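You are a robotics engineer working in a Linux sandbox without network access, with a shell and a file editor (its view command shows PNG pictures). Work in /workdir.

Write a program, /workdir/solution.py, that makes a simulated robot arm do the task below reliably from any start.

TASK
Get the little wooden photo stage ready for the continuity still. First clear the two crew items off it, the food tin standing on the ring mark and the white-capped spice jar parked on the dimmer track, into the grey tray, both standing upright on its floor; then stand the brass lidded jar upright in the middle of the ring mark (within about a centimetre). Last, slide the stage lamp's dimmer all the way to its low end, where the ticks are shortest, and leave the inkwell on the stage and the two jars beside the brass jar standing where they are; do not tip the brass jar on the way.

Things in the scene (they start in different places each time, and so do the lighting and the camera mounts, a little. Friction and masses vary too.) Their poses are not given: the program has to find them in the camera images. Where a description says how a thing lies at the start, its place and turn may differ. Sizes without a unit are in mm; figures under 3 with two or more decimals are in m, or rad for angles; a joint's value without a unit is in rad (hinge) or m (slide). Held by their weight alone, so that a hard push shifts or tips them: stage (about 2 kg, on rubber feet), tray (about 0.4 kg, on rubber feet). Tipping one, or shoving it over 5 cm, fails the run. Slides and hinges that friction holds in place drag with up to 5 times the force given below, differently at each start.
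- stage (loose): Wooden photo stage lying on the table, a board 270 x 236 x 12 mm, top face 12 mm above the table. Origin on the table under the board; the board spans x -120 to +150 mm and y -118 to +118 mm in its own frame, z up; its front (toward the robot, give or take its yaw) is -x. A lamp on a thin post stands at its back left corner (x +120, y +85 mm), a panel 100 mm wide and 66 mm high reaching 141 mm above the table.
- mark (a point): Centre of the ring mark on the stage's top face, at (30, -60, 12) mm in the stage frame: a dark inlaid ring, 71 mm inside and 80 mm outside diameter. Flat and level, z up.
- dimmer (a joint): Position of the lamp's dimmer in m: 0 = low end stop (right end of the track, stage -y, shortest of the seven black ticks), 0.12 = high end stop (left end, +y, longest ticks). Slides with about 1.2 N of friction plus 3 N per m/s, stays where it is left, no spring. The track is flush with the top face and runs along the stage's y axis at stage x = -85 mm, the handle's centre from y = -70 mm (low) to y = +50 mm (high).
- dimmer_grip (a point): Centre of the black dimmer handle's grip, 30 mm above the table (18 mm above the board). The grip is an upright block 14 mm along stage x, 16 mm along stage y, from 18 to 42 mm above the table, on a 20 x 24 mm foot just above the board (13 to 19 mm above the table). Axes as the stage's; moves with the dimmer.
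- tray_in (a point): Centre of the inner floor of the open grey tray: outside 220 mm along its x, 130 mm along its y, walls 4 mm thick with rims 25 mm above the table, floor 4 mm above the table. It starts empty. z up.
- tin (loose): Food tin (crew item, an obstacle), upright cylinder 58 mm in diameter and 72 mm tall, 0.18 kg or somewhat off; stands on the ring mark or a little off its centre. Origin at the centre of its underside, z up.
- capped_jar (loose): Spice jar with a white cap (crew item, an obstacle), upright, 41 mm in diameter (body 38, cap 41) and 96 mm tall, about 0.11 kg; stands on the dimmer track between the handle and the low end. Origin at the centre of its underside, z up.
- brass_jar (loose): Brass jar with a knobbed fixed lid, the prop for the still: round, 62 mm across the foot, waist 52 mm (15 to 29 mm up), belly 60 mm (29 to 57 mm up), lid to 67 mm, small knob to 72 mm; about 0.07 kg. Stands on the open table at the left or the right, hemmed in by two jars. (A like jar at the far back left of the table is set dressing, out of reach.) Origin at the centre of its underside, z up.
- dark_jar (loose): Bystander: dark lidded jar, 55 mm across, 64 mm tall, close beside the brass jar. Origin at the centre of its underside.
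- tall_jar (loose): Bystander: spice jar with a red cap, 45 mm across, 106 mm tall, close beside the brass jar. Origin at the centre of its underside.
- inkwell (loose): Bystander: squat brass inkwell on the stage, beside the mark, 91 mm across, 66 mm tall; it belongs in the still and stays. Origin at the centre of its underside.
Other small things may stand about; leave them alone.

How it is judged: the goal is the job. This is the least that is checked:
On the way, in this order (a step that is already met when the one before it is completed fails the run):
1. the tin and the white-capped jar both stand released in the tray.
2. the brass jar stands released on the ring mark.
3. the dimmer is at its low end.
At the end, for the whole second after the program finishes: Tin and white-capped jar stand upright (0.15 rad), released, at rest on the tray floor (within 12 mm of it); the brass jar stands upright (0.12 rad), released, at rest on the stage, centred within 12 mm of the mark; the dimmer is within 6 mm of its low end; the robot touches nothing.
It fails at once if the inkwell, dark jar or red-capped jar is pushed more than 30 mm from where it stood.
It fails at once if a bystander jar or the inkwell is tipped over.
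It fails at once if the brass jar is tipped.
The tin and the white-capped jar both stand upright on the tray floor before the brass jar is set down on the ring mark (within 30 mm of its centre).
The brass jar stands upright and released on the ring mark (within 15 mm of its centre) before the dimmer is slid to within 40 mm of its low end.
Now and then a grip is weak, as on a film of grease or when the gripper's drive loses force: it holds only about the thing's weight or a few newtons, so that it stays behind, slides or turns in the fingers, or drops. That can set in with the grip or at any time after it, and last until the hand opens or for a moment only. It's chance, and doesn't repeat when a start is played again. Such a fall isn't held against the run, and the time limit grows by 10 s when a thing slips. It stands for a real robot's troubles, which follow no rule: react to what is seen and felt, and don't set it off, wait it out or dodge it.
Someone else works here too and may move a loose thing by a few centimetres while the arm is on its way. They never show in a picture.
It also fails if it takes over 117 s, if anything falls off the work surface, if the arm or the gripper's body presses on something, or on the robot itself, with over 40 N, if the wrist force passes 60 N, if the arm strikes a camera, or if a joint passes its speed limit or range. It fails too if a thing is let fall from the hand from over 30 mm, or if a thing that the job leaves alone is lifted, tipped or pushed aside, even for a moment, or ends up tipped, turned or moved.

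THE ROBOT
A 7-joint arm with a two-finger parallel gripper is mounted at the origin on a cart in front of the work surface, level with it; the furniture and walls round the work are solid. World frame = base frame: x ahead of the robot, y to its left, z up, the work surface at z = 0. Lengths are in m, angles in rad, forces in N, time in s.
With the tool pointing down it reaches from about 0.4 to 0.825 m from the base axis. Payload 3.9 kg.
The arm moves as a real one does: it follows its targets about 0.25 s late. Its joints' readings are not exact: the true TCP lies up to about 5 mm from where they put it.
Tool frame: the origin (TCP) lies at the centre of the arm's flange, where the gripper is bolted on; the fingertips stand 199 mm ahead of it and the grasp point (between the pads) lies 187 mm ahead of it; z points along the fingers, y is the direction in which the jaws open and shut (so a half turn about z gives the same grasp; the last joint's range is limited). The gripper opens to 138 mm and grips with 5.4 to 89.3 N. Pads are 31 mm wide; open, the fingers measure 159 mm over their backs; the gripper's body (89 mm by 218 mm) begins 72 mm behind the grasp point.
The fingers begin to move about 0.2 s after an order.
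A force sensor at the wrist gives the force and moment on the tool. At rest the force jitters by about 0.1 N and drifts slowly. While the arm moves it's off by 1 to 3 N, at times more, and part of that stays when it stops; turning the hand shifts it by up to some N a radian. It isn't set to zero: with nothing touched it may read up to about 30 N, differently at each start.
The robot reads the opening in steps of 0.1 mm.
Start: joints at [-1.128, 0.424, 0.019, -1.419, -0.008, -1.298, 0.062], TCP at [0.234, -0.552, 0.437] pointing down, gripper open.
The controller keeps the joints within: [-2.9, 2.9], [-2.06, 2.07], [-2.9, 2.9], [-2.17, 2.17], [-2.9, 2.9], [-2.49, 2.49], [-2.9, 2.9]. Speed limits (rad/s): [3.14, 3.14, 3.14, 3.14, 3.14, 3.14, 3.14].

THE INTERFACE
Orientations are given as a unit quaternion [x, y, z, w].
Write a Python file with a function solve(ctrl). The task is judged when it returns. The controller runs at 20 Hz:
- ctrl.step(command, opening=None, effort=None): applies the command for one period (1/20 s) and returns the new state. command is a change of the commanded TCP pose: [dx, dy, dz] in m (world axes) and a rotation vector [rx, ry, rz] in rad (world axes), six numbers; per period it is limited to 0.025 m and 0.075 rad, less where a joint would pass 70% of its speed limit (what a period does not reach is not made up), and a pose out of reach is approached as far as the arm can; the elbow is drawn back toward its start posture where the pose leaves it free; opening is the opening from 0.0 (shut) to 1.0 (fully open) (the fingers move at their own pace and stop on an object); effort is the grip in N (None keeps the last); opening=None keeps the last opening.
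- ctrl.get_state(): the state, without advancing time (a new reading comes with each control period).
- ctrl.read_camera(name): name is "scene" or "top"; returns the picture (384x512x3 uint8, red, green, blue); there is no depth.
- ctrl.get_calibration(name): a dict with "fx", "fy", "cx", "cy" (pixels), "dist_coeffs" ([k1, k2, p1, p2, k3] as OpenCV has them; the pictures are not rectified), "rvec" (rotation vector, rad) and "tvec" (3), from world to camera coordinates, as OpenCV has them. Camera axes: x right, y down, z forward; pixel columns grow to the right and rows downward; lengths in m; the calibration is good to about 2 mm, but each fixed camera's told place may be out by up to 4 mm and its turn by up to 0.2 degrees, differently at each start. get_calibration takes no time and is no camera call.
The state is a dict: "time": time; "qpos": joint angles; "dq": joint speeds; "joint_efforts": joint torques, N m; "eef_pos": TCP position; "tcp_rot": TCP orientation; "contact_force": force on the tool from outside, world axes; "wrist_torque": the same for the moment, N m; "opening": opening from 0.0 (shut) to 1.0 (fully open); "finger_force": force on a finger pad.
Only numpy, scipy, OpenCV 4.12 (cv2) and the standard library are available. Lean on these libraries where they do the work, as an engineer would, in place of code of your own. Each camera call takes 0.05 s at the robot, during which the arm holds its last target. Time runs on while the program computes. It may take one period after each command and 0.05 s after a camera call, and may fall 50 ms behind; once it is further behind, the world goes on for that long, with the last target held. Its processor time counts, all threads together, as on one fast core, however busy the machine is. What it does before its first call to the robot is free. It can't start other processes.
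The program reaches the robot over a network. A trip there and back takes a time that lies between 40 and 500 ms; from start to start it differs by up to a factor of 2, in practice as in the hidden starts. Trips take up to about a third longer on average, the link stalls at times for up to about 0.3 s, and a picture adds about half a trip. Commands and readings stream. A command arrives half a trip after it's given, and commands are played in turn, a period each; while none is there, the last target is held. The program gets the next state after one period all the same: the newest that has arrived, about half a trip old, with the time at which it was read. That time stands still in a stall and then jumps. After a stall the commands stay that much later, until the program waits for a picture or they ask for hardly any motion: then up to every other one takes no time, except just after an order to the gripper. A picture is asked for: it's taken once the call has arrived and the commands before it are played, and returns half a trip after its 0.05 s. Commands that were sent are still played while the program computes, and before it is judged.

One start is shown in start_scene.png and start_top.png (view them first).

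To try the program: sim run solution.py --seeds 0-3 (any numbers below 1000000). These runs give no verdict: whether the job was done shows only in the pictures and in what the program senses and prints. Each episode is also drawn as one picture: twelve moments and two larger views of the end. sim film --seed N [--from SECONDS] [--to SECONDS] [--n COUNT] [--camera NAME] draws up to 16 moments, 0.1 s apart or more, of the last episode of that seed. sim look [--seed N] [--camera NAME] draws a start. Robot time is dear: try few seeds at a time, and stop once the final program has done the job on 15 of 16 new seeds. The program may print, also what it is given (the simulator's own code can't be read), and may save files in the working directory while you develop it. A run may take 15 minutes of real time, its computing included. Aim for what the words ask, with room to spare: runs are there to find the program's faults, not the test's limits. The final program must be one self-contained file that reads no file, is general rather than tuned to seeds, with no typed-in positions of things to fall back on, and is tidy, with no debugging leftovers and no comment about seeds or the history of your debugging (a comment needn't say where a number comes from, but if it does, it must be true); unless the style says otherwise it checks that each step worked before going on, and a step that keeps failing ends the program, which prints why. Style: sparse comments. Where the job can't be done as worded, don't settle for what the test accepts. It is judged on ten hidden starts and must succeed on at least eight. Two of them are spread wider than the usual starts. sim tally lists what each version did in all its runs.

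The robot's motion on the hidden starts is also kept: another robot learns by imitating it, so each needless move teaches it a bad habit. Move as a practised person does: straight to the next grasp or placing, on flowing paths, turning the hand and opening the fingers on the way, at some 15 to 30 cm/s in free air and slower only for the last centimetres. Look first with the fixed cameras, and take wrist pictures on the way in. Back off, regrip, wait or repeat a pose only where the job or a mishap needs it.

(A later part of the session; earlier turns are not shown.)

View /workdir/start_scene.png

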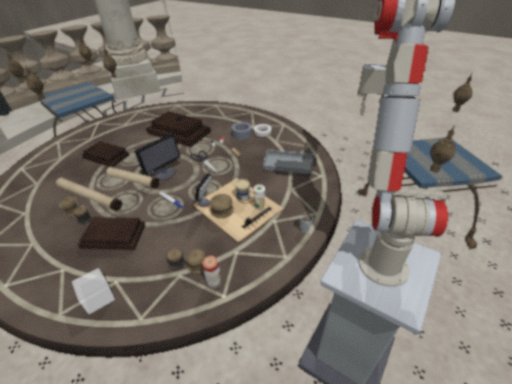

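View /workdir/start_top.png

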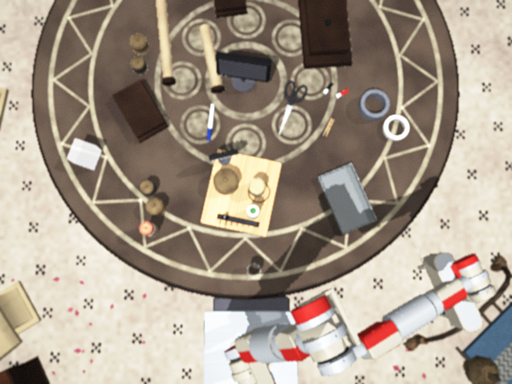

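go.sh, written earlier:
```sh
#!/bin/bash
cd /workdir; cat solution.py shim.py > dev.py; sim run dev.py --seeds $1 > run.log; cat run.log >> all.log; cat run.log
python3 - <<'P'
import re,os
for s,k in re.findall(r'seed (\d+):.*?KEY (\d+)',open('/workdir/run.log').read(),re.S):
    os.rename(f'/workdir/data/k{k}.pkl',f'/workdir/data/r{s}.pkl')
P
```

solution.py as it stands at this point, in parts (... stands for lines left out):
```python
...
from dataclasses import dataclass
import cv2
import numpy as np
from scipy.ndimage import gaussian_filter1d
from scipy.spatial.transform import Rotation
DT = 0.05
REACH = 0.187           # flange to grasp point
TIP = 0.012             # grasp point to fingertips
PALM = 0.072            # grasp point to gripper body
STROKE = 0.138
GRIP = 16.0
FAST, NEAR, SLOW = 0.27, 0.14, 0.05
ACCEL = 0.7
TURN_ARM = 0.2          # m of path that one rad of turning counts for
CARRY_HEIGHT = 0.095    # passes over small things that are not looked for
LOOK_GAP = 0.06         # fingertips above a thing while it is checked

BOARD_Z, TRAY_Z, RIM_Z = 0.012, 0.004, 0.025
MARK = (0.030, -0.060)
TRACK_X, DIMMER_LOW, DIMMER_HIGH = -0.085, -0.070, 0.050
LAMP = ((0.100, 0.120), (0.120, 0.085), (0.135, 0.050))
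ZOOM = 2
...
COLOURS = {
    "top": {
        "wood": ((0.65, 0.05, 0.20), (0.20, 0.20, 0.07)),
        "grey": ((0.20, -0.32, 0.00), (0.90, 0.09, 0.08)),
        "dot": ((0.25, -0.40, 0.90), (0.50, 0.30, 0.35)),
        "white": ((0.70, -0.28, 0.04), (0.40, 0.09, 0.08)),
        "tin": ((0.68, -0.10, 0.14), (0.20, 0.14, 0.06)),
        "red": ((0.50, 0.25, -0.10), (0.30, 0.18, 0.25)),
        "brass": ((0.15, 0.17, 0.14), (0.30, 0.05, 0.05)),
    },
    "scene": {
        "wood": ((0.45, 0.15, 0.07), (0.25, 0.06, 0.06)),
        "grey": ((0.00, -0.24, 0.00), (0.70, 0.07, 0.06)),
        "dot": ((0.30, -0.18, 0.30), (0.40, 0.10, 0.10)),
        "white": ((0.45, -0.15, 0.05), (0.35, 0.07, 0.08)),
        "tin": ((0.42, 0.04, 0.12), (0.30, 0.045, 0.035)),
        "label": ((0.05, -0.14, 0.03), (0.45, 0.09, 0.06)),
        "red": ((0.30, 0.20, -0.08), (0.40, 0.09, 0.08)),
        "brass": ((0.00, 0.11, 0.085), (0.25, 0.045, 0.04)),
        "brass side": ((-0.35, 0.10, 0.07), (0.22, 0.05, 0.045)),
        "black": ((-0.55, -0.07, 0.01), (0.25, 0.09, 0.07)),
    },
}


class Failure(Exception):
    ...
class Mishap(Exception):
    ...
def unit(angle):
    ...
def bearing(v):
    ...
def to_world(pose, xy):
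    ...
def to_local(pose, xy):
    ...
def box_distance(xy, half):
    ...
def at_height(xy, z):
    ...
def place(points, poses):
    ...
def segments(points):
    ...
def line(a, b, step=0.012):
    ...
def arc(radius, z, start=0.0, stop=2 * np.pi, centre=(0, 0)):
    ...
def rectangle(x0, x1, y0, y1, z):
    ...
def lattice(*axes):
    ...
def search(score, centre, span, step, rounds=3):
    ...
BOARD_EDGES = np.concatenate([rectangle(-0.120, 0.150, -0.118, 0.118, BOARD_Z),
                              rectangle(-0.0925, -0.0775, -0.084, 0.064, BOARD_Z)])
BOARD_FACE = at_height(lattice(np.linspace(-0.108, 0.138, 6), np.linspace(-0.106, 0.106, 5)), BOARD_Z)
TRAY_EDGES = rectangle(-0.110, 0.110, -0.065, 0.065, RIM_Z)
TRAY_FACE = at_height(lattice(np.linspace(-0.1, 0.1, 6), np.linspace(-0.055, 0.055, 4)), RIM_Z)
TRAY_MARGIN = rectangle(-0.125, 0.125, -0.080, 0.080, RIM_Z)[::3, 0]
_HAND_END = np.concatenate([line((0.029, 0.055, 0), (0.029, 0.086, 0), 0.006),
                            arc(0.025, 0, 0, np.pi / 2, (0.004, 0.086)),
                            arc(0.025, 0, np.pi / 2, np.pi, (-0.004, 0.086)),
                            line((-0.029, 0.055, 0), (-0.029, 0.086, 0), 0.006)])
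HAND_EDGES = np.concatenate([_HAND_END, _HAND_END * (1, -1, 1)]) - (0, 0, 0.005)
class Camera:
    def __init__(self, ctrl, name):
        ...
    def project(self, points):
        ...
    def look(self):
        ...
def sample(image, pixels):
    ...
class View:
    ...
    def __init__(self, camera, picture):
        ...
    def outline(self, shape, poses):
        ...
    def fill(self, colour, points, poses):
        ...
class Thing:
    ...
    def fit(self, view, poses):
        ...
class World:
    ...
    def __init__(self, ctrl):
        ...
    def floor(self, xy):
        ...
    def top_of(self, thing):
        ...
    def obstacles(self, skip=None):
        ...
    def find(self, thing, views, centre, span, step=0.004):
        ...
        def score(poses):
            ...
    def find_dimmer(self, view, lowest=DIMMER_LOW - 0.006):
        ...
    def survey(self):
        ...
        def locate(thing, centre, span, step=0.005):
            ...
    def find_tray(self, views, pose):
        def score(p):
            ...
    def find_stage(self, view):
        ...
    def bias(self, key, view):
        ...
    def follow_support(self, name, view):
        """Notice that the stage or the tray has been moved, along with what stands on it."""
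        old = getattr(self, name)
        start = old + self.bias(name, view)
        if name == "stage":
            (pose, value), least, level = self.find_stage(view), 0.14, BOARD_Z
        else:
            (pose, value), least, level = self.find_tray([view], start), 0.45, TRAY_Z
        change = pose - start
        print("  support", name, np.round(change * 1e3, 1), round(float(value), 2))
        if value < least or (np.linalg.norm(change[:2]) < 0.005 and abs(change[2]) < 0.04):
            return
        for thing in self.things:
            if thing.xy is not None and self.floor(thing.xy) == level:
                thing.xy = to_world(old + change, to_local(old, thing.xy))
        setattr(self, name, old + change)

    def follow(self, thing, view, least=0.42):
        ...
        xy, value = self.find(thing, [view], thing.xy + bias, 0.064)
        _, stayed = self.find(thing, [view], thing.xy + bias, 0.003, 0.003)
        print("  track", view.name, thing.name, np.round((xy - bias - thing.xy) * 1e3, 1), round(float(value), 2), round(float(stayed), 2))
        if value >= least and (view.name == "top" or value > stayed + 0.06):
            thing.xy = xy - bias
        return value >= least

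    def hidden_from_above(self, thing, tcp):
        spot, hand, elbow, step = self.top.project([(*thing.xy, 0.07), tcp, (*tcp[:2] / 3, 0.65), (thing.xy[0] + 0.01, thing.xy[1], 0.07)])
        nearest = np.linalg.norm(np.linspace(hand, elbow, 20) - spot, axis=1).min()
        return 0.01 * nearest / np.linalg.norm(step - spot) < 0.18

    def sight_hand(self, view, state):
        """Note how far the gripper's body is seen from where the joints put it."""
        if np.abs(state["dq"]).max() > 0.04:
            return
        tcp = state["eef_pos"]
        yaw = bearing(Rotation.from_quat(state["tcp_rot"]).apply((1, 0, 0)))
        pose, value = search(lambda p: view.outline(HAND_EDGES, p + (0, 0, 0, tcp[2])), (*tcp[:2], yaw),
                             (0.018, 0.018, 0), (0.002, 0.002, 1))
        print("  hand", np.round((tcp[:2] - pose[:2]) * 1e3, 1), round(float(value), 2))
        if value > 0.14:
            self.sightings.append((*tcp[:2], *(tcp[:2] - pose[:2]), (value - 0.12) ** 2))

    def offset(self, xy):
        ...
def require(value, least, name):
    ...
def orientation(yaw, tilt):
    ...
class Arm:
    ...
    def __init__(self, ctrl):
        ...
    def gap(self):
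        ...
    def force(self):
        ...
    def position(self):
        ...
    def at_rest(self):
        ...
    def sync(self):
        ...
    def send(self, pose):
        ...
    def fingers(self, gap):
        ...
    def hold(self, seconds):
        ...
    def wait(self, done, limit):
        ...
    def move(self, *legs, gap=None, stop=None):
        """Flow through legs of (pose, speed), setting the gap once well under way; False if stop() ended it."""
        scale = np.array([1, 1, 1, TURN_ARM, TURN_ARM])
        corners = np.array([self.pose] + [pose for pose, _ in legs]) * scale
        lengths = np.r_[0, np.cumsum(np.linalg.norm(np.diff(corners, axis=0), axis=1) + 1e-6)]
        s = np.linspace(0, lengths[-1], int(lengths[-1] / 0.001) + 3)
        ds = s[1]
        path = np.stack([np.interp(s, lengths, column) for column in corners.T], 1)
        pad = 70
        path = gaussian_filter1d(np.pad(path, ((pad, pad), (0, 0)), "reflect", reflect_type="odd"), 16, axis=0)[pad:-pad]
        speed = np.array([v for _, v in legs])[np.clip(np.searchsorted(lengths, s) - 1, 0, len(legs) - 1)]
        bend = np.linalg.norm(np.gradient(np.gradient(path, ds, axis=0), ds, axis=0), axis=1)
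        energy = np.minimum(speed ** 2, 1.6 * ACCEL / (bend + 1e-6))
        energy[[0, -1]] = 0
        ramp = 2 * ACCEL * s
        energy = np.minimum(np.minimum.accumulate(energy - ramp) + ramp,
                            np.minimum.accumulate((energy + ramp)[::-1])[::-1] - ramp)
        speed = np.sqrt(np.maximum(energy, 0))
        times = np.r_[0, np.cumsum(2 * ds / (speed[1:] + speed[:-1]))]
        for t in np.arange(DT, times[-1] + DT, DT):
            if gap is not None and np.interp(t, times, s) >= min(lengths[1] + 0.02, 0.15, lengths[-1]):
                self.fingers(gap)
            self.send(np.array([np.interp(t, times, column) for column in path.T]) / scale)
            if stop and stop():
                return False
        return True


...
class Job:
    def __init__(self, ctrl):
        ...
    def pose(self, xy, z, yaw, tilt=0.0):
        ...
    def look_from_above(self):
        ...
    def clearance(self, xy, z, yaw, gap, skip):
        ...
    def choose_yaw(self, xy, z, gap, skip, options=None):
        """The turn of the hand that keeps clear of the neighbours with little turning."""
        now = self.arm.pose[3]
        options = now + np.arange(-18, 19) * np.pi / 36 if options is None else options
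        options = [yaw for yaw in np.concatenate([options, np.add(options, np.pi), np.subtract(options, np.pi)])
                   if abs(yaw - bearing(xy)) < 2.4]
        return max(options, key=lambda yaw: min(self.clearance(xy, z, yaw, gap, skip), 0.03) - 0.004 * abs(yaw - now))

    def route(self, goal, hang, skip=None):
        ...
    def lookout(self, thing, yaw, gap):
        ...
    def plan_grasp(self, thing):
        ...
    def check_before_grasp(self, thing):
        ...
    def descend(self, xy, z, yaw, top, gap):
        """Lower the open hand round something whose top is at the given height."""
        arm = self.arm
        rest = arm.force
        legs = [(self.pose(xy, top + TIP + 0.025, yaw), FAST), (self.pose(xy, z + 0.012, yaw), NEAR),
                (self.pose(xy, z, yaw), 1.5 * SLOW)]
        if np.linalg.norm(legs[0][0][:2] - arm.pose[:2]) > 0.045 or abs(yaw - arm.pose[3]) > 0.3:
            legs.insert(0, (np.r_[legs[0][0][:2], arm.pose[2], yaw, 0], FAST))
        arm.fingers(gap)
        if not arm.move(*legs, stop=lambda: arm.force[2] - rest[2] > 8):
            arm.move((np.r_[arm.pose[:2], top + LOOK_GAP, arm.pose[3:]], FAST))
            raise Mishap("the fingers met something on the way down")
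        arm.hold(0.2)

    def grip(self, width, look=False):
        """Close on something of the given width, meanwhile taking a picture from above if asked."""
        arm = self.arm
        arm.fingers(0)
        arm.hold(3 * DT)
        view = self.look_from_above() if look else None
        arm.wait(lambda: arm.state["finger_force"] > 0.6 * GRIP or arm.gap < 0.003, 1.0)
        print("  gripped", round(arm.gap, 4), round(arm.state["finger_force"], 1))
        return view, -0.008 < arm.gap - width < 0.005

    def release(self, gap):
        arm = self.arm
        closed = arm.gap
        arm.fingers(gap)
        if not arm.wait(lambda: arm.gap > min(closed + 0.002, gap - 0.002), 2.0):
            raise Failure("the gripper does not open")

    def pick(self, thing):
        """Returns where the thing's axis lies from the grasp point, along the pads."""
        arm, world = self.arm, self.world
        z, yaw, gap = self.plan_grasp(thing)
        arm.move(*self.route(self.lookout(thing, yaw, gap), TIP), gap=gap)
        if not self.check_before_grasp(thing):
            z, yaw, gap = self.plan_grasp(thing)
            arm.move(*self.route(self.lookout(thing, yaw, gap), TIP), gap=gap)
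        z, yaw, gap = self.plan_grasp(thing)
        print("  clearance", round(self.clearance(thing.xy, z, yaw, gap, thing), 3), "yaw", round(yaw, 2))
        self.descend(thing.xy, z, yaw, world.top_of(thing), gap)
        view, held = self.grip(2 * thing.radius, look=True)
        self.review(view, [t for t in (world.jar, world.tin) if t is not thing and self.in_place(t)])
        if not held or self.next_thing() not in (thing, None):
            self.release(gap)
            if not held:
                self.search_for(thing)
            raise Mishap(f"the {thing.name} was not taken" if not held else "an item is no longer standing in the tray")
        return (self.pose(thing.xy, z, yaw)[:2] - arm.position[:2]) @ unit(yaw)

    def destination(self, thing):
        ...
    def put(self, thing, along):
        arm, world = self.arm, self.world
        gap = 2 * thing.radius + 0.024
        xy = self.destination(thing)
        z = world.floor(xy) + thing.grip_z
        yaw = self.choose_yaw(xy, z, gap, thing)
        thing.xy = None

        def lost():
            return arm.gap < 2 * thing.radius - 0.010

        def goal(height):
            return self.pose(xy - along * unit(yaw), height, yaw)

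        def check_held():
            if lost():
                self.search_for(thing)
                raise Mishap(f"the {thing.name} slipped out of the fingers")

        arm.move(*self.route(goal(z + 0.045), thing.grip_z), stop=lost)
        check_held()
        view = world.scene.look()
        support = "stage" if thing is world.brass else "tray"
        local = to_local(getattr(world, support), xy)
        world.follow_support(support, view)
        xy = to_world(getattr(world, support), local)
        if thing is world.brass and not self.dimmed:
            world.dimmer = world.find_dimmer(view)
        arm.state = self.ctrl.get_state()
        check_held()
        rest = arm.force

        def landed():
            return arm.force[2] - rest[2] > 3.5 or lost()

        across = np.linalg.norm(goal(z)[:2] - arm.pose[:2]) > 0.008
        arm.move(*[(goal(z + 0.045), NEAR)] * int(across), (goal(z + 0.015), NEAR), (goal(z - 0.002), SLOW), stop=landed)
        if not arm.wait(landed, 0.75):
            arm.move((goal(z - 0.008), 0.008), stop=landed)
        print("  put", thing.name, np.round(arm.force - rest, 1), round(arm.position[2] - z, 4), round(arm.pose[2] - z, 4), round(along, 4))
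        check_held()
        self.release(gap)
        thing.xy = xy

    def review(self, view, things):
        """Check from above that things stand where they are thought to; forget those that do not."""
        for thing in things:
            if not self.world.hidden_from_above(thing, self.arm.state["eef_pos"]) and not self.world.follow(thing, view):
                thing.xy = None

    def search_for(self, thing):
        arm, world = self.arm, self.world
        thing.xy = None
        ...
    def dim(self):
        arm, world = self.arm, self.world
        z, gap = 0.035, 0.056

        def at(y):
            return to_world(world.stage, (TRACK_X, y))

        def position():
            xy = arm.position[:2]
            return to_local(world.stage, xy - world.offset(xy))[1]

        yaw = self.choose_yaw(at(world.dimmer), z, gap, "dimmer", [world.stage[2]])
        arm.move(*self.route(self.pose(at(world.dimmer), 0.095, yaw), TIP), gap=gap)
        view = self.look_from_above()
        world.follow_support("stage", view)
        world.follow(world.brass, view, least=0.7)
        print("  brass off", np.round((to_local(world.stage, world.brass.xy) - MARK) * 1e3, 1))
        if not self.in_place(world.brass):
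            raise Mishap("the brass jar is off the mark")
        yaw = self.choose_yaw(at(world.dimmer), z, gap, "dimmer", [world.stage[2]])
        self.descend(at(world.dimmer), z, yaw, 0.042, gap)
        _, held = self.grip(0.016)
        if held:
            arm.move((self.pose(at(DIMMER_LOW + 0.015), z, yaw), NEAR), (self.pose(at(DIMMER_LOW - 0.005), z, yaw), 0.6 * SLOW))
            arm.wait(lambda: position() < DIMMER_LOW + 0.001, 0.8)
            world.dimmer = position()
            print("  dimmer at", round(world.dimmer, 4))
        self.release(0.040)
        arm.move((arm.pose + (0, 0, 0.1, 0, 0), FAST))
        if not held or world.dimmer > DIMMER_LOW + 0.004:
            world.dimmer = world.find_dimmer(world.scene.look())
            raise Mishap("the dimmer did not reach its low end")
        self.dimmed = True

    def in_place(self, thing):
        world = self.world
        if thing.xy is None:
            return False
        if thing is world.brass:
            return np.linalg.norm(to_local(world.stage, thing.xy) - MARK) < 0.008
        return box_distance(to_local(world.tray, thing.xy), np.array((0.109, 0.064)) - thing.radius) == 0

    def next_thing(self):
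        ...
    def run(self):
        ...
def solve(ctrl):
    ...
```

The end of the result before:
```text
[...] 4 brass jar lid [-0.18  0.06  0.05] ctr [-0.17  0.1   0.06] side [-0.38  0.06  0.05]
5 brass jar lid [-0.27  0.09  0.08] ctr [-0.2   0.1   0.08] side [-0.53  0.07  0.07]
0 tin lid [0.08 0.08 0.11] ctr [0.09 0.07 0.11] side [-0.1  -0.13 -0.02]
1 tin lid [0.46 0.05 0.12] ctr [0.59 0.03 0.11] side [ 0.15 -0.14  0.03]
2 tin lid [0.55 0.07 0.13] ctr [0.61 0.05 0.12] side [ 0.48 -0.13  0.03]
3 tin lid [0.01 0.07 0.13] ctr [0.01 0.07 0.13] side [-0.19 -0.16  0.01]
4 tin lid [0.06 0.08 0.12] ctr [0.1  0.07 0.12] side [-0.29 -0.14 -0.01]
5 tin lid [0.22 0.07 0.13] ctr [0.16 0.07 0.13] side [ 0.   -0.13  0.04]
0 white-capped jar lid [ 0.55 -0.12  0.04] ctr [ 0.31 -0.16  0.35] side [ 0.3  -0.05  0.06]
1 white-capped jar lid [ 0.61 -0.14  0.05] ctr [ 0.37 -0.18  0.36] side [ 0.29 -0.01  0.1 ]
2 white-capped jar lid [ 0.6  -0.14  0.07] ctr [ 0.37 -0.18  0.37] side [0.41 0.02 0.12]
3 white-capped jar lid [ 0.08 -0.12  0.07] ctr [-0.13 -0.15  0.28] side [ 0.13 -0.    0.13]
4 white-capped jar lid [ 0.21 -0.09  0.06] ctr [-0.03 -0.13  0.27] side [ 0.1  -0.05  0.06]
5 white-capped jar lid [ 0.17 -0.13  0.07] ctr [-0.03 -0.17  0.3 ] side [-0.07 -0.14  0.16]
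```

```bash
cd /workdir; cat > ed.py <<'E'
s=open('/workdir/solution.py').read()
def rep(a,b):
    global s
    assert s.count(a)==1,(s.count(a),a)
    s=s.replace(a,b)
def between(a,b,new):
    global s
    i=s.index(a); j=s.index(b,i); s=s[:i]+new+s[j:]
def done(): open('/workdir/solution.py','w').write(s)
E
python3 - <<'E'
from ed import *
rep('''"dot": ((0.30, -0.18, 0.30), (0.40, 0.10, 0.10)),
        "white": ((0.45, -0.15, 0.05), (0.35, 0.07, 0.08)),
        "tin": ((0.42, 0.04, 0.12), (0.30, 0.045, 0.035)),
        "label": ((0.05, -0.14, 0.03), (0.45, 0.09, 0.06)),''','''"dot": ((0.15, -0.17, 0.32), (0.60, 0.10, 0.10)),
        "white": ((0.35, -0.13, 0.06), (0.55, 0.07, 0.08)),
        "tin": ((0.32, 0.06, 0.12), (0.50, 0.045, 0.035)),
        "label": ((0.00, -0.14, 0.02), (0.55, 0.09, 0.06)),''')
rep('"brass": ((0.00, 0.11, 0.085), (0.25, 0.045, 0.04))','"brass": ((-0.08, 0.10, 0.075), (0.40, 0.045, 0.04))')
rep('"brass side": ((-0.35, 0.10, 0.07), (0.22, 0.05, 0.045))','"brass side": ((-0.38, 0.085, 0.065), (0.28, 0.045, 0.04))')
rep('''if value > 0.14:
            self.sightings.append((*tcp[:2], *(tcp[:2] - pose[:2]), (value - 0.12) ** 2))''','''if value > 0.11:
            self.sightings.append((*tcp[:2], *(tcp[:2] - pose[:2]), (value - 0.08) ** 2))''')
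between("        for t in np.arange(DT, times[-1] + DT, DT):","            if stop and stop()",'''        clock = np.arange(-2 * DT, times[-1] + 4 * DT, DT)
        track = np.stack([np.interp(clock, times, column) for column in np.c_[path / scale, s].T], 1)
        track = gaussian_filter1d(track, 2.0, axis=0, mode="nearest")
        track[-1, :5] = legs[-1][0]
        for *pose, travelled in track:
            if gap is not None and travelled >= min(lengths[1] + 0.02, 0.15, lengths[-1] / 2):
                self.fingers(gap)
            self.send(np.array(pose))
''')
rep("min(self.clearance(xy, z, yaw, gap, skip), 0.03) - 0.004 * abs(yaw - now)","min(self.clearance(xy, z, yaw, gap, skip), 0.02) - 0.004 * abs(yaw - now)")
between("        legs = [(self.pose(xy, top + TIP","        arm.fingers(gap)",'''        above = self.pose(xy, top + TIP + 0.03, yaw)
        aside = np.linalg.norm(above[:2] - arm.pose[:2])
        legs = [(above, 0.6 * NEAR if 0.01 < aside < 0.05 else NEAR), (self.pose(xy, z + 0.012, yaw), NEAR),
                (self.pose(xy, z, yaw), 1.5 * SLOW)]
        if aside > 0.045 or abs(yaw - arm.pose[3]) > 0.3:
            legs.insert(0, (np.r_[above[:2], arm.pose[2], yaw, 0], NEAR))
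''')
rep("        arm.hold(0.2)\n","        arm.hold(0.1)\n")
between("        across = np.linalg","        print(\"  put\"",'''        aside = np.linalg.norm(goal(z)[:2] - arm.pose[:2]) > 0.008
        first = (goal(z + 0.035), SLOW) if aside else (goal(z + 0.012), NEAR)
        if arm.move(first, (goal(z - 0.0015), SLOW), stop=lambda: landed(4)) and not arm.wait(lambda: landed(1.8), 0.7):
            arm.move((goal(z - 0.007), 0.008), stop=lambda: landed(1.8))
''')
rep('''def landed():
            return arm.force[2] - rest[2] > 3.5 or lost()''','''def landed(force):
            return arm.force[2] - rest[2] > force or lost()''')
rep('''        if value < least or (np.linalg.norm(change[:2]) < 0.005 and abs(change[2]) < 0.04):
            return''','''        if value < least or (view.name == "scene" and np.linalg.norm(change[:2]) < slack and abs(change[2]) < 0.06):
            return''')
rep("least, level = self.find_stage(view), 0.14, BOARD_Z","least, slack, level = self.find_stage(view), 0.14, 0.005, BOARD_Z")
rep("least, level = self.find_tray([view], start), 0.45, TRAY_Z","least, slack, level = self.find_tray([view], start), 0.45, 0.013, TRAY_Z")
rep('''        self.review(view, [t''','''        if not world.hidden_from_above(world.tray[:2], arm.state["eef_pos"]):
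            world.follow_support("tray", view)
        self.review(view, [t''')
rep("hidden_from_above(thing, self.arm","hidden_from_above(thing.xy, self.arm")
between("    def hidden_from_above","    def sight_hand",'''    def hidden_from_above(self, xy, tcp):
        spot, beside, hand, elbow = self.top.project([(*xy, 0.07), (xy[0] + 0.18, xy[1], 0.07), tcp, (*tcp[:2] / 3, 0.65)])
        return np.linalg.norm(np.linspace(hand, elbow, 20) - spot, axis=1).min() < np.linalg.norm(beside - spot)

''')
rep("z, gap = 0.035, 0.056","z, gap = 0.037, 0.056")
between("        _, held = self.grip(0.016)","        self.release(0.040)",'''        rest = arm.force
        _, held = self.grip(0.016)
        if held:
            pushes = [0.0]

            def push():
                return (arm.force - rest)[:2] @ unit(world.stage[2] + np.pi / 2)

            def far_enough():
                # The arm gives way under the friction, so the target has to lead by that much.
                if DIMMER_LOW + 0.01 < position() < world.dimmer - 0.01:
                    pushes.append(push())
                return position(arm.pose) < DIMMER_LOW - 0.004 - np.median(pushes) / SIDE_STIFFNESS

            def at_stop():
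                return push() > np.median(pushes) + 1.5 and position() < DIMMER_LOW + 0.006

            arm.move((self.pose(at(DIMMER_LOW + 0.015), z, yaw), NEAR), (self.pose(at(DIMMER_LOW - 0.02), z, yaw), 0.7 * SLOW),
                     stop=far_enough)
            if not arm.wait(at_stop, 0.9):
                arm.move((self.pose(at(position(arm.pose) - 0.006), z, yaw), 0.008), stop=at_stop)
            world.dimmer = position()
            print("  dimmer at", round(world.dimmer, 4), np.median(pushes), push(), position(arm.pose), arm.force - rest)
''')
rep('''def position():
            xy = arm.position[:2]''','''def position(pose=None):
            xy = (arm.position if pose is None else pose)[:2]''')
rep("ACCEL = 0.7\n","ACCEL = 0.8\nSIDE_STIFFNESS = 1100.0  # N/m at the fingers\n")
rep("MARK) < 0.008","MARK) < 0.009")
done()
E
./go.sh 6-13 | grep -v found
```

```text
seed 6: ran (48.86 s, 0.83 s of it while the program computed)
  peaks (forces smoothed over 0.04 s; joint_speed as a share of its limit): {'wrist_N': 20.92, 'joint_speed': 0.32}
  printed:
    KEY 18624
    1.2   hand [1.3 3.8] 0.34
    5.3   hand [-1.1  3.8] 0.34
    5.3   support stage [-0.6  0.6 -4.4] 0.27
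    5.3   track scene white-capped jar [ 0. -0.] 1.04 1.04
    5.3   track scene tin [0. 0.] 1.01 1.01
    5.3   clearance 0.023 yaw -0.56
    7.4   hand [-1.8  4. ] 0.35
    7.5   gripped 0.0399 16.0
    7.5   support tray [0. 0. 0.] 1.25
    10.7   support tray [0.  0.8 0. ] 0.94
    12.2   put white-capped jar [0.2 0.5 1.9] 0.0001 -0.0015 0.0004
    16.0   support stage [ 0.   0.  -4.4] 0.29
    16.1   track scene tin [-0.4  1.3] 0.89 0.89
    16.1   track scene inkwell [0.4 1.3] 0.96 0.96
    16.1   clearance 0.028 yaw -1.61
    18.1   hand [-2.4  4.4] 0.34
    18.2   gripped 0.0572 16.0
    18.2   support tray [0. 0. 0.] 1.22
    18.2   track top white-capped jar [-0.9 -0.9] 1.28 1.28
    21.4   support tray [-2.3  0.8 16.7] 0.75
    22.9   put tin [-0.5  0.6  3.2] 0.0 -0.0015 0.0003
    27.3   track scene brass jar [4.4 1.8] 0.79 0.79
    27.3   track scene dark jar [0. 0.] 0.98 0.98
    27.3   track scene red-capped jar [-1.3  0. ] 0.9 0.9
    27.3   clearance 0.018 yaw -1.61
    29.5   hand [-2.9  4.2] 0.3
    29.6   gripped 0.0558 15.8
    29.6   support tray [ 1.6 -0.8  8.3] 1.11
    29.6   track top white-capped jar [-1.3  0.4] 1.28 1.28
    29.6   track top tin [-4.   4.4] 1.24 1.24
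    32.9   support stage [0.  1.1 4.4] 0.29
    34.4   put brass jar [-0.2  2.3  3. ] 0.0007 -0.0015 0.0004
    37.9   support stage [ 0.6 -1.1  0. ] 0.28
    37.9   track top brass jar [-0.4  4. ] 1.22 1.22
    37.9   brass off [-0.8  3.9]
    39.6   gripped 0.0159 16.0
    41.7   dimmer at -0.0684 3.723774929269173 7.7705905278831064 -0.07782129144204243 [-5.85391217  8.29388732 16.89596393]
    43.3 END
    46.9 CHECK white-capped jar [45. -1.] 1.28
    46.9 CHECK tin [-55.    3.2] 1.24
    46.9 CHECK brass jar [-0.1  2. ] 1.24
    47.4 CHECK dimmer -0.066
seed 7: stopped at 47.15 s: joint 7 passed its speed limit (47.15 s, 1.09 s of it while the program computed)
  peaks (forces smoothed over 0.04 s; joint_speed as a share of its limit): {'wrist_N': 51.54, 'joint_speed': 1.43}
  printed:
    KEY 67722
    1.2   hand [0.7 1.1] 0.37
    5.0   hand [-1.1  0.7] 0.33
    5.1   support stage [-0.6  0.6  0. ] 0.24
    5.1   track scene white-capped jar [0. 0.] 0.61 0.61
    5.1   track scene tin [ 0.  -0.4] 1.09 1.09
    5.1   clearance 0.022 yaw -0.56
    7.2   hand [-1.6  1.3] 0.34
    7.3   gripped 0.0396 16.0
    7.3   support tray [0.8 0.  0. ] 1.13
    10.9   support tray [ -4.7   5.4 -75. ] 0.96
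    12.6   put white-capped jar [-0.  -0.1  3.3] 0.0003 -0.0015 0.0003
    17.2   support stage [ 0.  -0.6  4.4] 0.27
    17.2   track scene tin [-2.2 -2.2] 0.77 0.77
    17.2   track scene inkwell [0.  0.9] 1.02 1.02
    17.2   clearance 0.023 yaw -1.17
    19.1   hand [-2.2  1.8] 0.42
    19.2   gripped 0.0572 16.0
    19.2   support tray [ 0.8 -8.6 91.7] 1.1
    19.2   track top white-capped jar [2.7 5.3] 1.4 1.4
    22.7   support tray [ -2.3  11.7 -33.3] 0.92
    24.0   put tin [-1.2 -0.3  5. ] 0.0026 -0.0015 -0.0
    28.6   track scene brass jar [-2.7  2.7] 0.24 0.24
    28.6   searching for brass jar
    31.0     top [ 0.795 -0.508] 0.96373236
    32.9   clearance 0.153 yaw -1.08
    35.2   gripped 0.0025 0.0
    35.2   support tray [-0.8  0.8 -8.3] 1.0
    35.2   track top white-capped jar [ 0.4 -0.4] 1.41 1.41
    35.2   track top tin [ 3.1 -1.8] 1.23 1.23
    35.8   searching for brass jar
    38.5     top [ 0.415 -0.334] 0.6001756
    38.6     scene [0.552 0.092] 0.53727984
    43.2     top [ 0.517 -0.346] 1.1870167
    43.2 Trying again: the brass jar was not taken
    45.8   track scene brass jar [-9.8 -1.8] 0.58 0.57
    45.9   track scene dark jar [0.  1.3] 0.53 0.53
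    45.9   track scene red-capped jar [34.7 44.9] 0.64 0.17
    45.9   clearance 0.018 yaw -0.99
seed 8: ran (50.68 s, 1.31 s of it while the program computed)
  peaks (forces smoothed over 0.04 s; joint_speed as a share of its limit): {'wrist_N': 19.37, 'joint_speed': 0.27}; upsets: ['tray was moved 16 mm at 9.4 s']
  printed:
    KEY 26203
    1.0   hand [5.3 2. ] 0.34
    5.0   hand [-0.7  3.3] 0.31
    5.1   support stage [ 0.  -0.6 -4.4] 0.25
    5.1   track scene white-capped jar [-1.3  1.3] 0.79 0.79
    5.1   track scene inkwell [-0.4  0.9] 1.03 1.03
    5.1   clearance 0.024 yaw -1.17
    7.0   hand [0.9 4.2] 0.29
    7.1   gripped 0.0395 16.0
    7.1   support tray [0. 0. 0.] 1.16
    10.4   support tray [ 9.3 14.8 41.7] 0.92
    12.4   put white-capped jar [-0.  -0.8  2.1] 0.0002 -0.0015 0.0009
    16.1   support stage [ 0.  -0.  -8.9] 0.27
    16.1   track scene tin [-0.4  0. ] 0.73 0.73
    16.1   track scene inkwell [-0.9  1.8] 0.99 0.99
    16.2   clearance -0.001 yaw -1.17
    18.1   hand [-0.7  5.8] 0.3
    18.1   gripped 0.0572 16.0
    18.1   support tray [ -1.6  -1.6 -66.7] 1.16
    18.1   track top white-capped jar [0.4 4.9] 1.05 1.05
    21.9   support tray [  0.8   7.8 141.7] 0.75
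    23.3   put tin [0.2 0.8 2.6] 0.0005 -0.0015 -0.0005
    28.2   track scene brass jar [-1.3  0. ] 0.65 0.65
    28.2   track scene dark jar [0.  1.8] 0.93 0.94
    28.2   track scene red-capped jar [0.  0.4] 0.79 0.79
    28.2   clearance 0.018 yaw 0.66
    30.4   gripped 0.055 16.0
    30.4   support tray [  -0.8   -7.8 -141.7] 1.07
    30.4   track top white-capped jar [0. 0.] 1.12 1.12
    30.4   track top tin [-2.2  2.2] 1.07 1.07
    33.7   support stage [ 0.  -0.6 -4.4] 0.27
    36.6   put brass jar [-0.1  0.1  1.3] -0.0056 -0.007 0.0011
    39.2   support stage [ 0.6 -0.6 -4.4] 0.31
    39.2   track top brass jar [-0.9  2.2] 1.16 1.16
    39.2   brass off [-0.4  2.4]
    40.9   gripped 0.0159 16.0
    44.4   dimmer at -0.0717 4.344794020488743 6.130227139233707 -0.08407006812055215 [-0.17706949  6.2142652  18.30163252]
    45.9 END
    49.0 CHECK white-capped jar [46.4  4.9] 1.11
    49.0 CHECK tin [-48.1   1.6] 1.04
    49.0 CHECK brass jar [0.2 1.5] 1.21
    49.3 CHECK dimmer -0.063
seed 9: ran (73.99 s, 1.52 s of it while the program computed)
  peaks (forces smoothed over 0.04 s; joint_speed as a share of its limit): {'wrist_N': 19.48, 'joint_speed': 0.22}; upsets: ['tray was moved 22 mm at 9.1 s']
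  printed:
    KEY 77083
    1.1   hand [-0.9 -1.1] 0.33
    5.0   hand [-4.9  2.4] 0.35
    5.0   support stage [0. 0. 0.] 0.31
    5.0   track scene white-capped jar [0. 0.] 0.95 0.95
    5.0   track scene tin [ 0.  -0.4] 0.95 0.95
    5.0   clearance 0.021 yaw -0.91
    7.1   hand [-4.2  6.4] 0.3
    7.1   gripped 0.0393 16.0
    7.1   support tray [ 1.6 -3.9  0. ] 1.24
    10.3   support tray [ -21.     0.8 -125. ] 0.9
    12.4   put white-capped jar [-0.6  1.   2.5] 0.0001 -0.0015 0.0001
    15.9   support stage [ 0.  -0.6 -4.4] 0.3
    15.9   track scene tin [ 5.3 -3.6] 0.81 0.81
    15.9   track scene inkwell [0.4 0.9] 0.9 0.9
    15.9   clearance 0.026 yaw -1.17
    17.9   gripped 0.0572 16.0
    17.9   support tray [  3.9 -10.9 125. ] 1.17
    17.9   track top white-capped jar [-8.4 17.3] 1.11 0.59
    21.1   support tray [-11.7  17.9 -66.7] 0.78
    23.0   put tin [-0.7  0.   4.6] 0.0002 -0.0015 0.0003
    28.0   track scene brass jar [1.8 1.3] 0.78 0.78
    28.0   track scene dark jar [0.9 0. ] 0.95 0.95
    28.0   track scene red-capped jar [-0.4  0. ] 0.84 0.84
    28.0   clearance 0.018 yaw 0.58
    30.2   hand [-10.7   3.1] 0.21
    30.2   gripped 0.0551 15.9
    30.2   support tray [ 10.9 -17.9  66.7] 1.11
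    30.2   track top white-capped jar [0.9 0. ] 1.17 1.17
    30.2   track top tin [-10.2  16. ] 1.12 0.73
    34.2   support stage [0. 0. 0.] 0.3
    35.6   put brass jar [-0.2  2.8  3.2] 0.0003 -0.0015 -0.0038
    38.5   support stage [ 0.   0.6 -4.4] 0.3
    38.5   track top brass jar [0.9 1.8] 1.04 1.04
    38.5   brass off [1.2 1.6]
    40.2   gripped 0.0159 16.0
    44.0   dimmer at -0.0639 2.200716203144195 2.0826074857612205 -0.08378591772224787 [-2.11584727  1.71186918 18.32361039]
    46.0 Trying again: the dimmer did not reach its low end
    47.3   hand [-7.3  5.8] 0.29
    47.3   support stage [ 0.   0.6 -4.4] 0.25
    47.3   track top brass jar [-20.4 -34.2] 0.29 0.17
    47.3   brass off [1.2 1.6]
    49.0   gripped 0.0159 16.0
    51.6   dimmer at -0.0643 0.0 2.2521461331408412 -0.07976265941000961 [ 0.07365246  2.30587178 14.86603179]
    53.6 Trying again: the dimmer did not reach its low end
    54.9   hand [-7.3  4.9] 0.29
    54.9   support stage [0.6 0.  0. ] 0.25
    54.9   track top brass jar [-62.2 -25.8] 0.28 0.24
    54.9   brass off [1.2 1.6]
    56.6   gripped 0.0159 16.0
    59.2   dimmer at -0.0642 0.0 3.9290623761940355 -0.0800467778613417 [-0.63814938  3.87799915 14.27875772]
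    61.3 Trying again: the dimmer did not reach its low end
    62.5   support stage [0. 0. 0.] 0.25
    62.5   track top brass jar [-62.2 -23.6] 0.28 0.25
    62.5   brass off [1.2 1.6]
    64.2   gripped 0.0159 16.0
    66.8   dimmer at -0.0641 0.0 2.1110695936664863 -0.0800467778613417 [-0.25436034  2.10035091 14.52623305]
    68.8 Trying again: the dimmer did not reach its low end
    68.8 STOPPED the dimmer did not reach its low end
    68.8 END
    72.1 CHECK white-capped jar [-42.2  18.3] 1.16
    72.1 CHECK tin [51.9 18.9] 1.11
    72.1 CHECK brass jar [0.  3.1] 1.22
    72.5 CHECK dimmer -0.054
seed 10: ran (62.24 s, 1.36 s of it while the program computed)
  peaks (forces smoothed over 0.04 s; joint_speed as a share of its limit): {'wrist_N': 6.75, 'joint_speed': 0.68}
  printed:
    KEY 60517
    0.9   hand [ 2.2 -2.9] 0.23
    4.7   hand [0.9 1.3] 0.31
    4.7   support stage [-1.7  1.7  4.4] 0.2
    4.7   track scene white-capped jar [ 0.4 -0.4] 0.78 0.78
    4.7   track scene tin [-1.3  0.9] 0.93 0.93
    4.7   clearance 0.033 yaw -1.17
    6.9   hand [0.9 0.2] 0.32
    7.0   gripped 0.0397 16.0
    7.0   support tray [0. 0. 0.] 1.21
    10.2   support tray [-8.6  8.6 -8.3] 0.77
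    11.6   put white-capped jar [0.2 0.3 3.1] 0.0004 -0.0015 -0.0008
    15.3   support stage [-0.6  0.   0. ] 0.22
    15.3   track scene tin [ 2.7 -2.7] 0.97 0.97
    15.3   clearance 0.042 yaw -1.17
    17.1   hand [0.4 0.9] 0.36
    17.2   gripped 0.0572 16.0
    17.2   support tray [0.8 0.  0. ] 1.17
    17.2   track top white-capped jar [2.7 0. ] 1.28 1.28
    18.1   searching for tin
    20.1     top [ 0.785 -0.503] 1.0112329
    20.1 Trying again: the tin slipped out of the fingers
    22.9   track scene tin [21.3 -0.9] 0.34 0.31
    22.9   searching for tin
    25.1     top [ 0.653 -0.111] 0.95510745
    27.3   clearance 0.043 yaw -1.17
    29.3   hand [-14.4  -4.4] 0.2
    29.6   gripped 0.0018 0.0
    29.6   support tray [ 0.8  0.  16.7] 0.93
    29.6   track top white-capped jar [ 0.  -0.4] 1.28 1.28
    30.1   searching for tin
    32.6     top [ 0.785 -0.503] 1.0084743
    32.6 Trying again: the tin was not taken
    35.2   track scene tin [-46.7  56. ] 0.35 0.3
    35.2   searching for tin
    37.5     top [ 0.653 -0.111] 0.9465958
    39.7   clearance 0.043 yaw -1.17
    41.9   gripped 0.0012 0.0
    41.9   support tray [ -0.8  -0.8 -16.7] 1.17
    41.9   track top white-capped jar [0.  1.3] 1.28 1.28
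    42.4   searching for tin
    45.0     top [ 0.785 -0.503] 1.0051913
    45.0 Trying again: the tin was not taken
    47.6   track scene tin [21.3  0. ] 0.35 0.3
    47.7   searching for tin
    50.0     top [ 0.653 -0.111] 0.9464911
    52.2   clearance 0.043 yaw -1.17
    54.4   gripped 0.0011 0.0
    54.4   support tray [0. 0. 0.] 1.18
    54.4   track top white-capped jar [0. 0.] 1.28 1.28
    54.9   searching for tin
    57.3     top [ 0.785 -0.503] 1.0095607
    57.3 Trying again: the tin was not taken
    57.3 STOPPED the tin was not taken
    57.3 END
    60.4 CHECK white-capped jar [49.7 -0.6] 1.29
    60.4 CHECK tin [-247.3 -785.3] 1.01
    60.4 CHECK brass jar [ -52.9 -326.7] 0.35
    60.8 CHECK dimmer 0.04
seed 11: ran (52.99 s, 1.17 s of it while the program computed)
  peaks (forces smoothed over 0.04 s; joint_speed as a share of its limit): {'wrist_N': 27.4, 'joint_speed': 0.29}
  printed:
    KEY 49927
    0.9   hand [8.9 1.8] 0.22
    4.1   hand [6.  3.1] 0.28
    4.2   support stage [0. 0. 0.] 0.25
    4.2   track scene white-capped jar [0. 0.] 0.98 0.98
    4.2   track scene tin [ 0.4 -0.4] 0.91 0.91
    4.2   clearance 0.022 yaw -0.65
    6.1   hand [6.  3.1] 0.29
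    6.2   gripped 0.04 16.0
    6.2   support tray [-0.8  0.   8.3] 1.14
    8.8   support tray [ -3.1   3.9 -25. ] 0.86
    10.2   put white-capped jar [0.6 0.5 1.9] 0.0003 -0.0015 0.0009
    13.0   support stage [-1.1 -1.7  8.9] 0.29
    13.0   track scene tin [-0.4  0.4] 0.9 0.9
    13.0   clearance 0.023 yaw -1.26
    14.8   hand [7.3 4.4] 0.3
    14.9   gripped 0.0572 16.0
    14.9   support tray [ 0.   0.  -8.3] 1.24
    14.9   track top white-capped jar [-1.8 -1.3] 1.26 1.26
    17.4   support tray [-0.8  7.  25. ] 0.6
    18.8   put tin [0.3 1.  2.6] 0.0004 -0.0015 -0.0001
    23.4   track scene brass jar [5.3 0.4] 0.66 0.66
    23.4   track scene dark jar [0.4 1.3] 0.44 0.44
    23.4   track scene red-capped jar [0. 0.] 0.91 0.91
    23.4   clearance 0.018 yaw -1.26
    25.2   hand [3.1 3.1] 0.37
    25.4   gripped 0.0566 15.9
    25.4   support tray [ 4.7 -2.3  0. ] 1.1
    25.4   track top white-capped jar [-4.4  2.2] 1.29 1.29
    25.4   track top tin [-10.7   4. ] 1.12 1.05
    29.3   support stage [-1.1 -1.1 22.2] 0.3
    30.6   put brass jar [-0.4  0.4  4.2] 0.0007 -0.0015 0.0001
    33.6   support stage [ 0.6 -1.1  4.4] 0.33
    33.6   track top brass jar [-11.6   0. ] 1.16 1.1
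    33.6   brass off [-10.9  -3.7]
    33.6 Trying again: the brass jar is off the mark
    35.4   support stage [-1.7 -1.7 -4.4] 0.29
    35.4   track scene brass jar [4.  0.4] 0.73 0.73
    35.4   clearance 0.02 yaw -0.42
    37.2   hand [6.9 4.2] 0.32
    37.4   gripped 0.0565 15.9
    37.4   support tray [ -2.3  -4.7 -25. ] 1.07
    37.4   track top white-capped jar [2.7 5.3] 1.26 1.26
    37.4   track top tin [4.4 2.7] 0.68 0.68
    39.1   support stage [-1.7  0.  13.3] 0.29
    40.5   put brass jar [-0.5  0.4  2.3] 0.0004 -0.0015 0.0004
    43.0   support stage [0. 0. 0.] 0.32
    43.0   track top brass jar [ 6.2 -3.1] 1.16 1.17
    43.0   brass off [ 6.9 -0.9]
    44.6   gripped 0.0159 16.0
    46.7   dimmer at -0.0688 3.6403994596713707 6.302155212346028 -0.07805473346397639 [-1.40211229  7.1375876  26.16526343]
    48.2 END
    51.3 CHECK white-capped jar [40.5  3.2] 1.28
    51.3 CHECK tin [-61.4   1. ] 1.12
    51.3 CHECK brass jar [ 7.2 -1.4] 1.18
    51.5 CHECK dimmer -0.014
seed 12: ran (62.45 s, 1.64 s of it while the program computed)
  peaks (forces smoothed over 0.04 s; joint_speed as a share of its limit): {'wrist_N': 3.2, 'joint_speed': 0.68}
  printed:
    KEY 00864
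    0.8   hand [ 4.4 -3.1] 0.28
    4.8   hand [-0.4 -0.7] 0.34
    4.9   support stage [-0.6  0.6 -4.4] 0.27
    4.9   track scene white-capped jar [0.  0.9] 0.93 0.93
    4.9   track scene tin [-1.3  0.4] 1.02 1.02
    4.9   clearance 0.025 yaw -1.17
    6.9   gripped 0.0393 15.1
    6.9   support tray [-0.8  0.   0. ] 1.08
    9.7   support tray [-5.4  7.  41.7] 0.75
    11.0   put white-capped jar [-0.5 -0.1  1.8] -0.0001 -0.0015 0.0007
    14.2   support stage [0. 0. 0.] 0.29
    14.2   track scene tin [ 0.  -0.9] 1.04 1.04
    14.2   clearance 0.031 yaw -1.17
    16.0   hand [-0.4  0.4] 0.35
    16.1   gripped 0.0572 16.0
    16.1   support tray [0. 0. 0.] 1.07
    16.1   track top white-capped jar [3.1 0.9] 1.27 1.27
    16.9   searching for tin
    18.5     top [ 0.785 -0.504] 0.9981717
    18.5 Trying again: the tin slipped out of the fingers
    21.9   track scene tin [-28.9  58.2] 0.37 0.24
    21.9   searching for tin
    23.9     top [0.544 0.053] 0.9943515
    26.8   clearance 0.037 yaw -1.17
    28.9   gripped 0.0015 0.0
    28.9   support tray [0.  0.8 8.3] 1.07
    28.9   track top white-capped jar [ 0.  -0.4] 1.28 1.28
    29.3   searching for tin
    31.7     top [ 0.785 -0.504] 1.0030087
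    31.7 Trying again: the tin was not taken
    35.0   track scene tin [-28.9  56.9] 0.4 0.24
    35.0   searching for tin
    37.1     top [0.544 0.053] 0.9882439
    40.0   clearance 0.037 yaw -1.17
    42.2   gripped 0.0022 0.0
    42.2   support tray [ 0.  -0.8 -8.3] 1.08
    42.2   track top white-capped jar [0.  0.4] 1.28 1.28
    42.6   searching for tin
    44.9     top [ 0.785 -0.504] 1.0041252
    44.9 Trying again: the tin was not taken
    48.2   track scene tin [-29.3  58.2] 0.4 0.26
    48.2   searching for tin
    50.3     top [0.544 0.053] 1.0033373
    53.2   clearance 0.037 yaw -1.17
    55.4   gripped 0.0008 0.0
    55.4   support tray [0.  0.8 8.3] 1.07
    55.4   track top white-capped jar [ 0.  -0.4] 1.28 1.28
    55.8   searching for tin
    58.0     top [ 0.785 -0.504] 1.0004503
    58.0 Trying again: the tin was not taken
    58.0 STOPPED the tin was not taken
    58.0 END
    60.8 CHECK white-capped jar [-44.7   2.2] 1.28
    60.8 CHECK tin [ 695.7 -596.5] 1.0
    60.8 CHECK brass jar [  42.6 -452.4] 1.11
    61.0 CHECK dimmer 0.045
seed 13: ran (50.08 s, 1.1 s of it while the program computed)
  peaks (forces smoothed over 0.04 s; joint_speed as a share of its limit): {'wrist_N': 21.96, 'joint_speed': 0.27}; upsets: ['tray was moved 32 mm at 9.0 s']
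  printed:
    KEY 62676
    1.2   hand [0.9 0.9] 0.24
    4.9   hand [-0.4  1.8] 0.35
    5.0   support stage [ 0.  -0.6 -8.9] 0.23
    5.0   track scene white-capped jar [-0.  -0.9] 0.76 0.77
    5.0   clearance 0.047 yaw -1.17
    7.2   hand [-1.1  2. ] 0.34
    7.2   gripped 0.04 16.0
    7.2   support tray [ 0.8 -0.8  0. ] 1.18
    10.5   support tray [-31.1 -20.2 -83.3] 0.68
    12.8   put white-capped jar [-0.1  0.1  3.4] 0.0002 -0.0015 0.0004
    17.0   support stage [-1.1 -2.2  0. ] 0.28
    17.0   track scene tin [ 1.3 -2.2] 0.74 0.74
    17.0   clearance 0.023 yaw -1.43
    19.1   gripped 0.0572 16.0
    19.1   support tray [10.1 -7.  58.3] 1.11
    19.1   track top white-capped jar [-5.3  9.3] 1.22 1.14
    23.0   support tray [ 1.6  0.8 -8.3] 0.79
    24.5   put tin [-0.7 -0.7  2.1] 0.0003 -0.0015 0.0005
    28.9   track scene brass jar [-3.6 18.7] 0.44 0.38
    28.9   track scene dark jar [ 1.8 -2.7] 0.63 0.63
    28.9   track scene red-capped jar [-3.1  0. ] 1.05 1.05
    28.9   clearance 0.018 yaw -1.17
    30.9   hand [-0.4  2. ] 0.41
    31.0   gripped 0.0556 16.4
    31.0   support tray [0. 0. 0.] 1.0
    31.0   track top white-capped jar [0.4 0. ] 1.24 1.24
    31.0   track top tin [ 3.1 -0.4] 1.18 1.18
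    34.0   support stage [ -0.6  -1.7 -13.3] 0.27
    35.4   put brass jar [0.3 0.1 3.4] 0.0007 -0.0015 0.0005
    38.7   support stage [-2.2 -1.1 17.8] 0.25
    38.7   track top brass jar [3.6 0.4] 1.12 1.12
    38.7   brass off [3.4 1. ]
    40.6   gripped 0.0159 15.6
    42.7   dimmer at -0.0667 3.2232324596640525 7.8084373434808425 -0.07815661300309887 [-2.65738519  8.30308975 16.03656103]
    44.4 END
    48.1 CHECK white-capped jar [-57.4   2.8] 1.22
    48.1 CHECK tin [37.5  1.9] 1.17
    48.1 CHECK brass jar [ 2.  -0.3] 1.12
    48.6 CHECK dimmer -0.062
seed 6 drawn, picture: /workdir/pics/film_38_6.png
seed 7 drawn, picture: /workdir/pics/film_38_7.png
seed 8 drawn, picture: /workdir/pics/film_38_8.png
seed 9 drawn, picture: /workdir/pics/film_38_9.png
seed 10 drawn, picture: /workdir/pics/film_38_10.png
seed 11 drawn, picture: /workdir/pics/film_38_11.png
seed 12 drawn, picture: /workdir/pics/film_38_12.png
seed 13 drawn, picture: /workdir/pics/film_38_13.png
8 run
```

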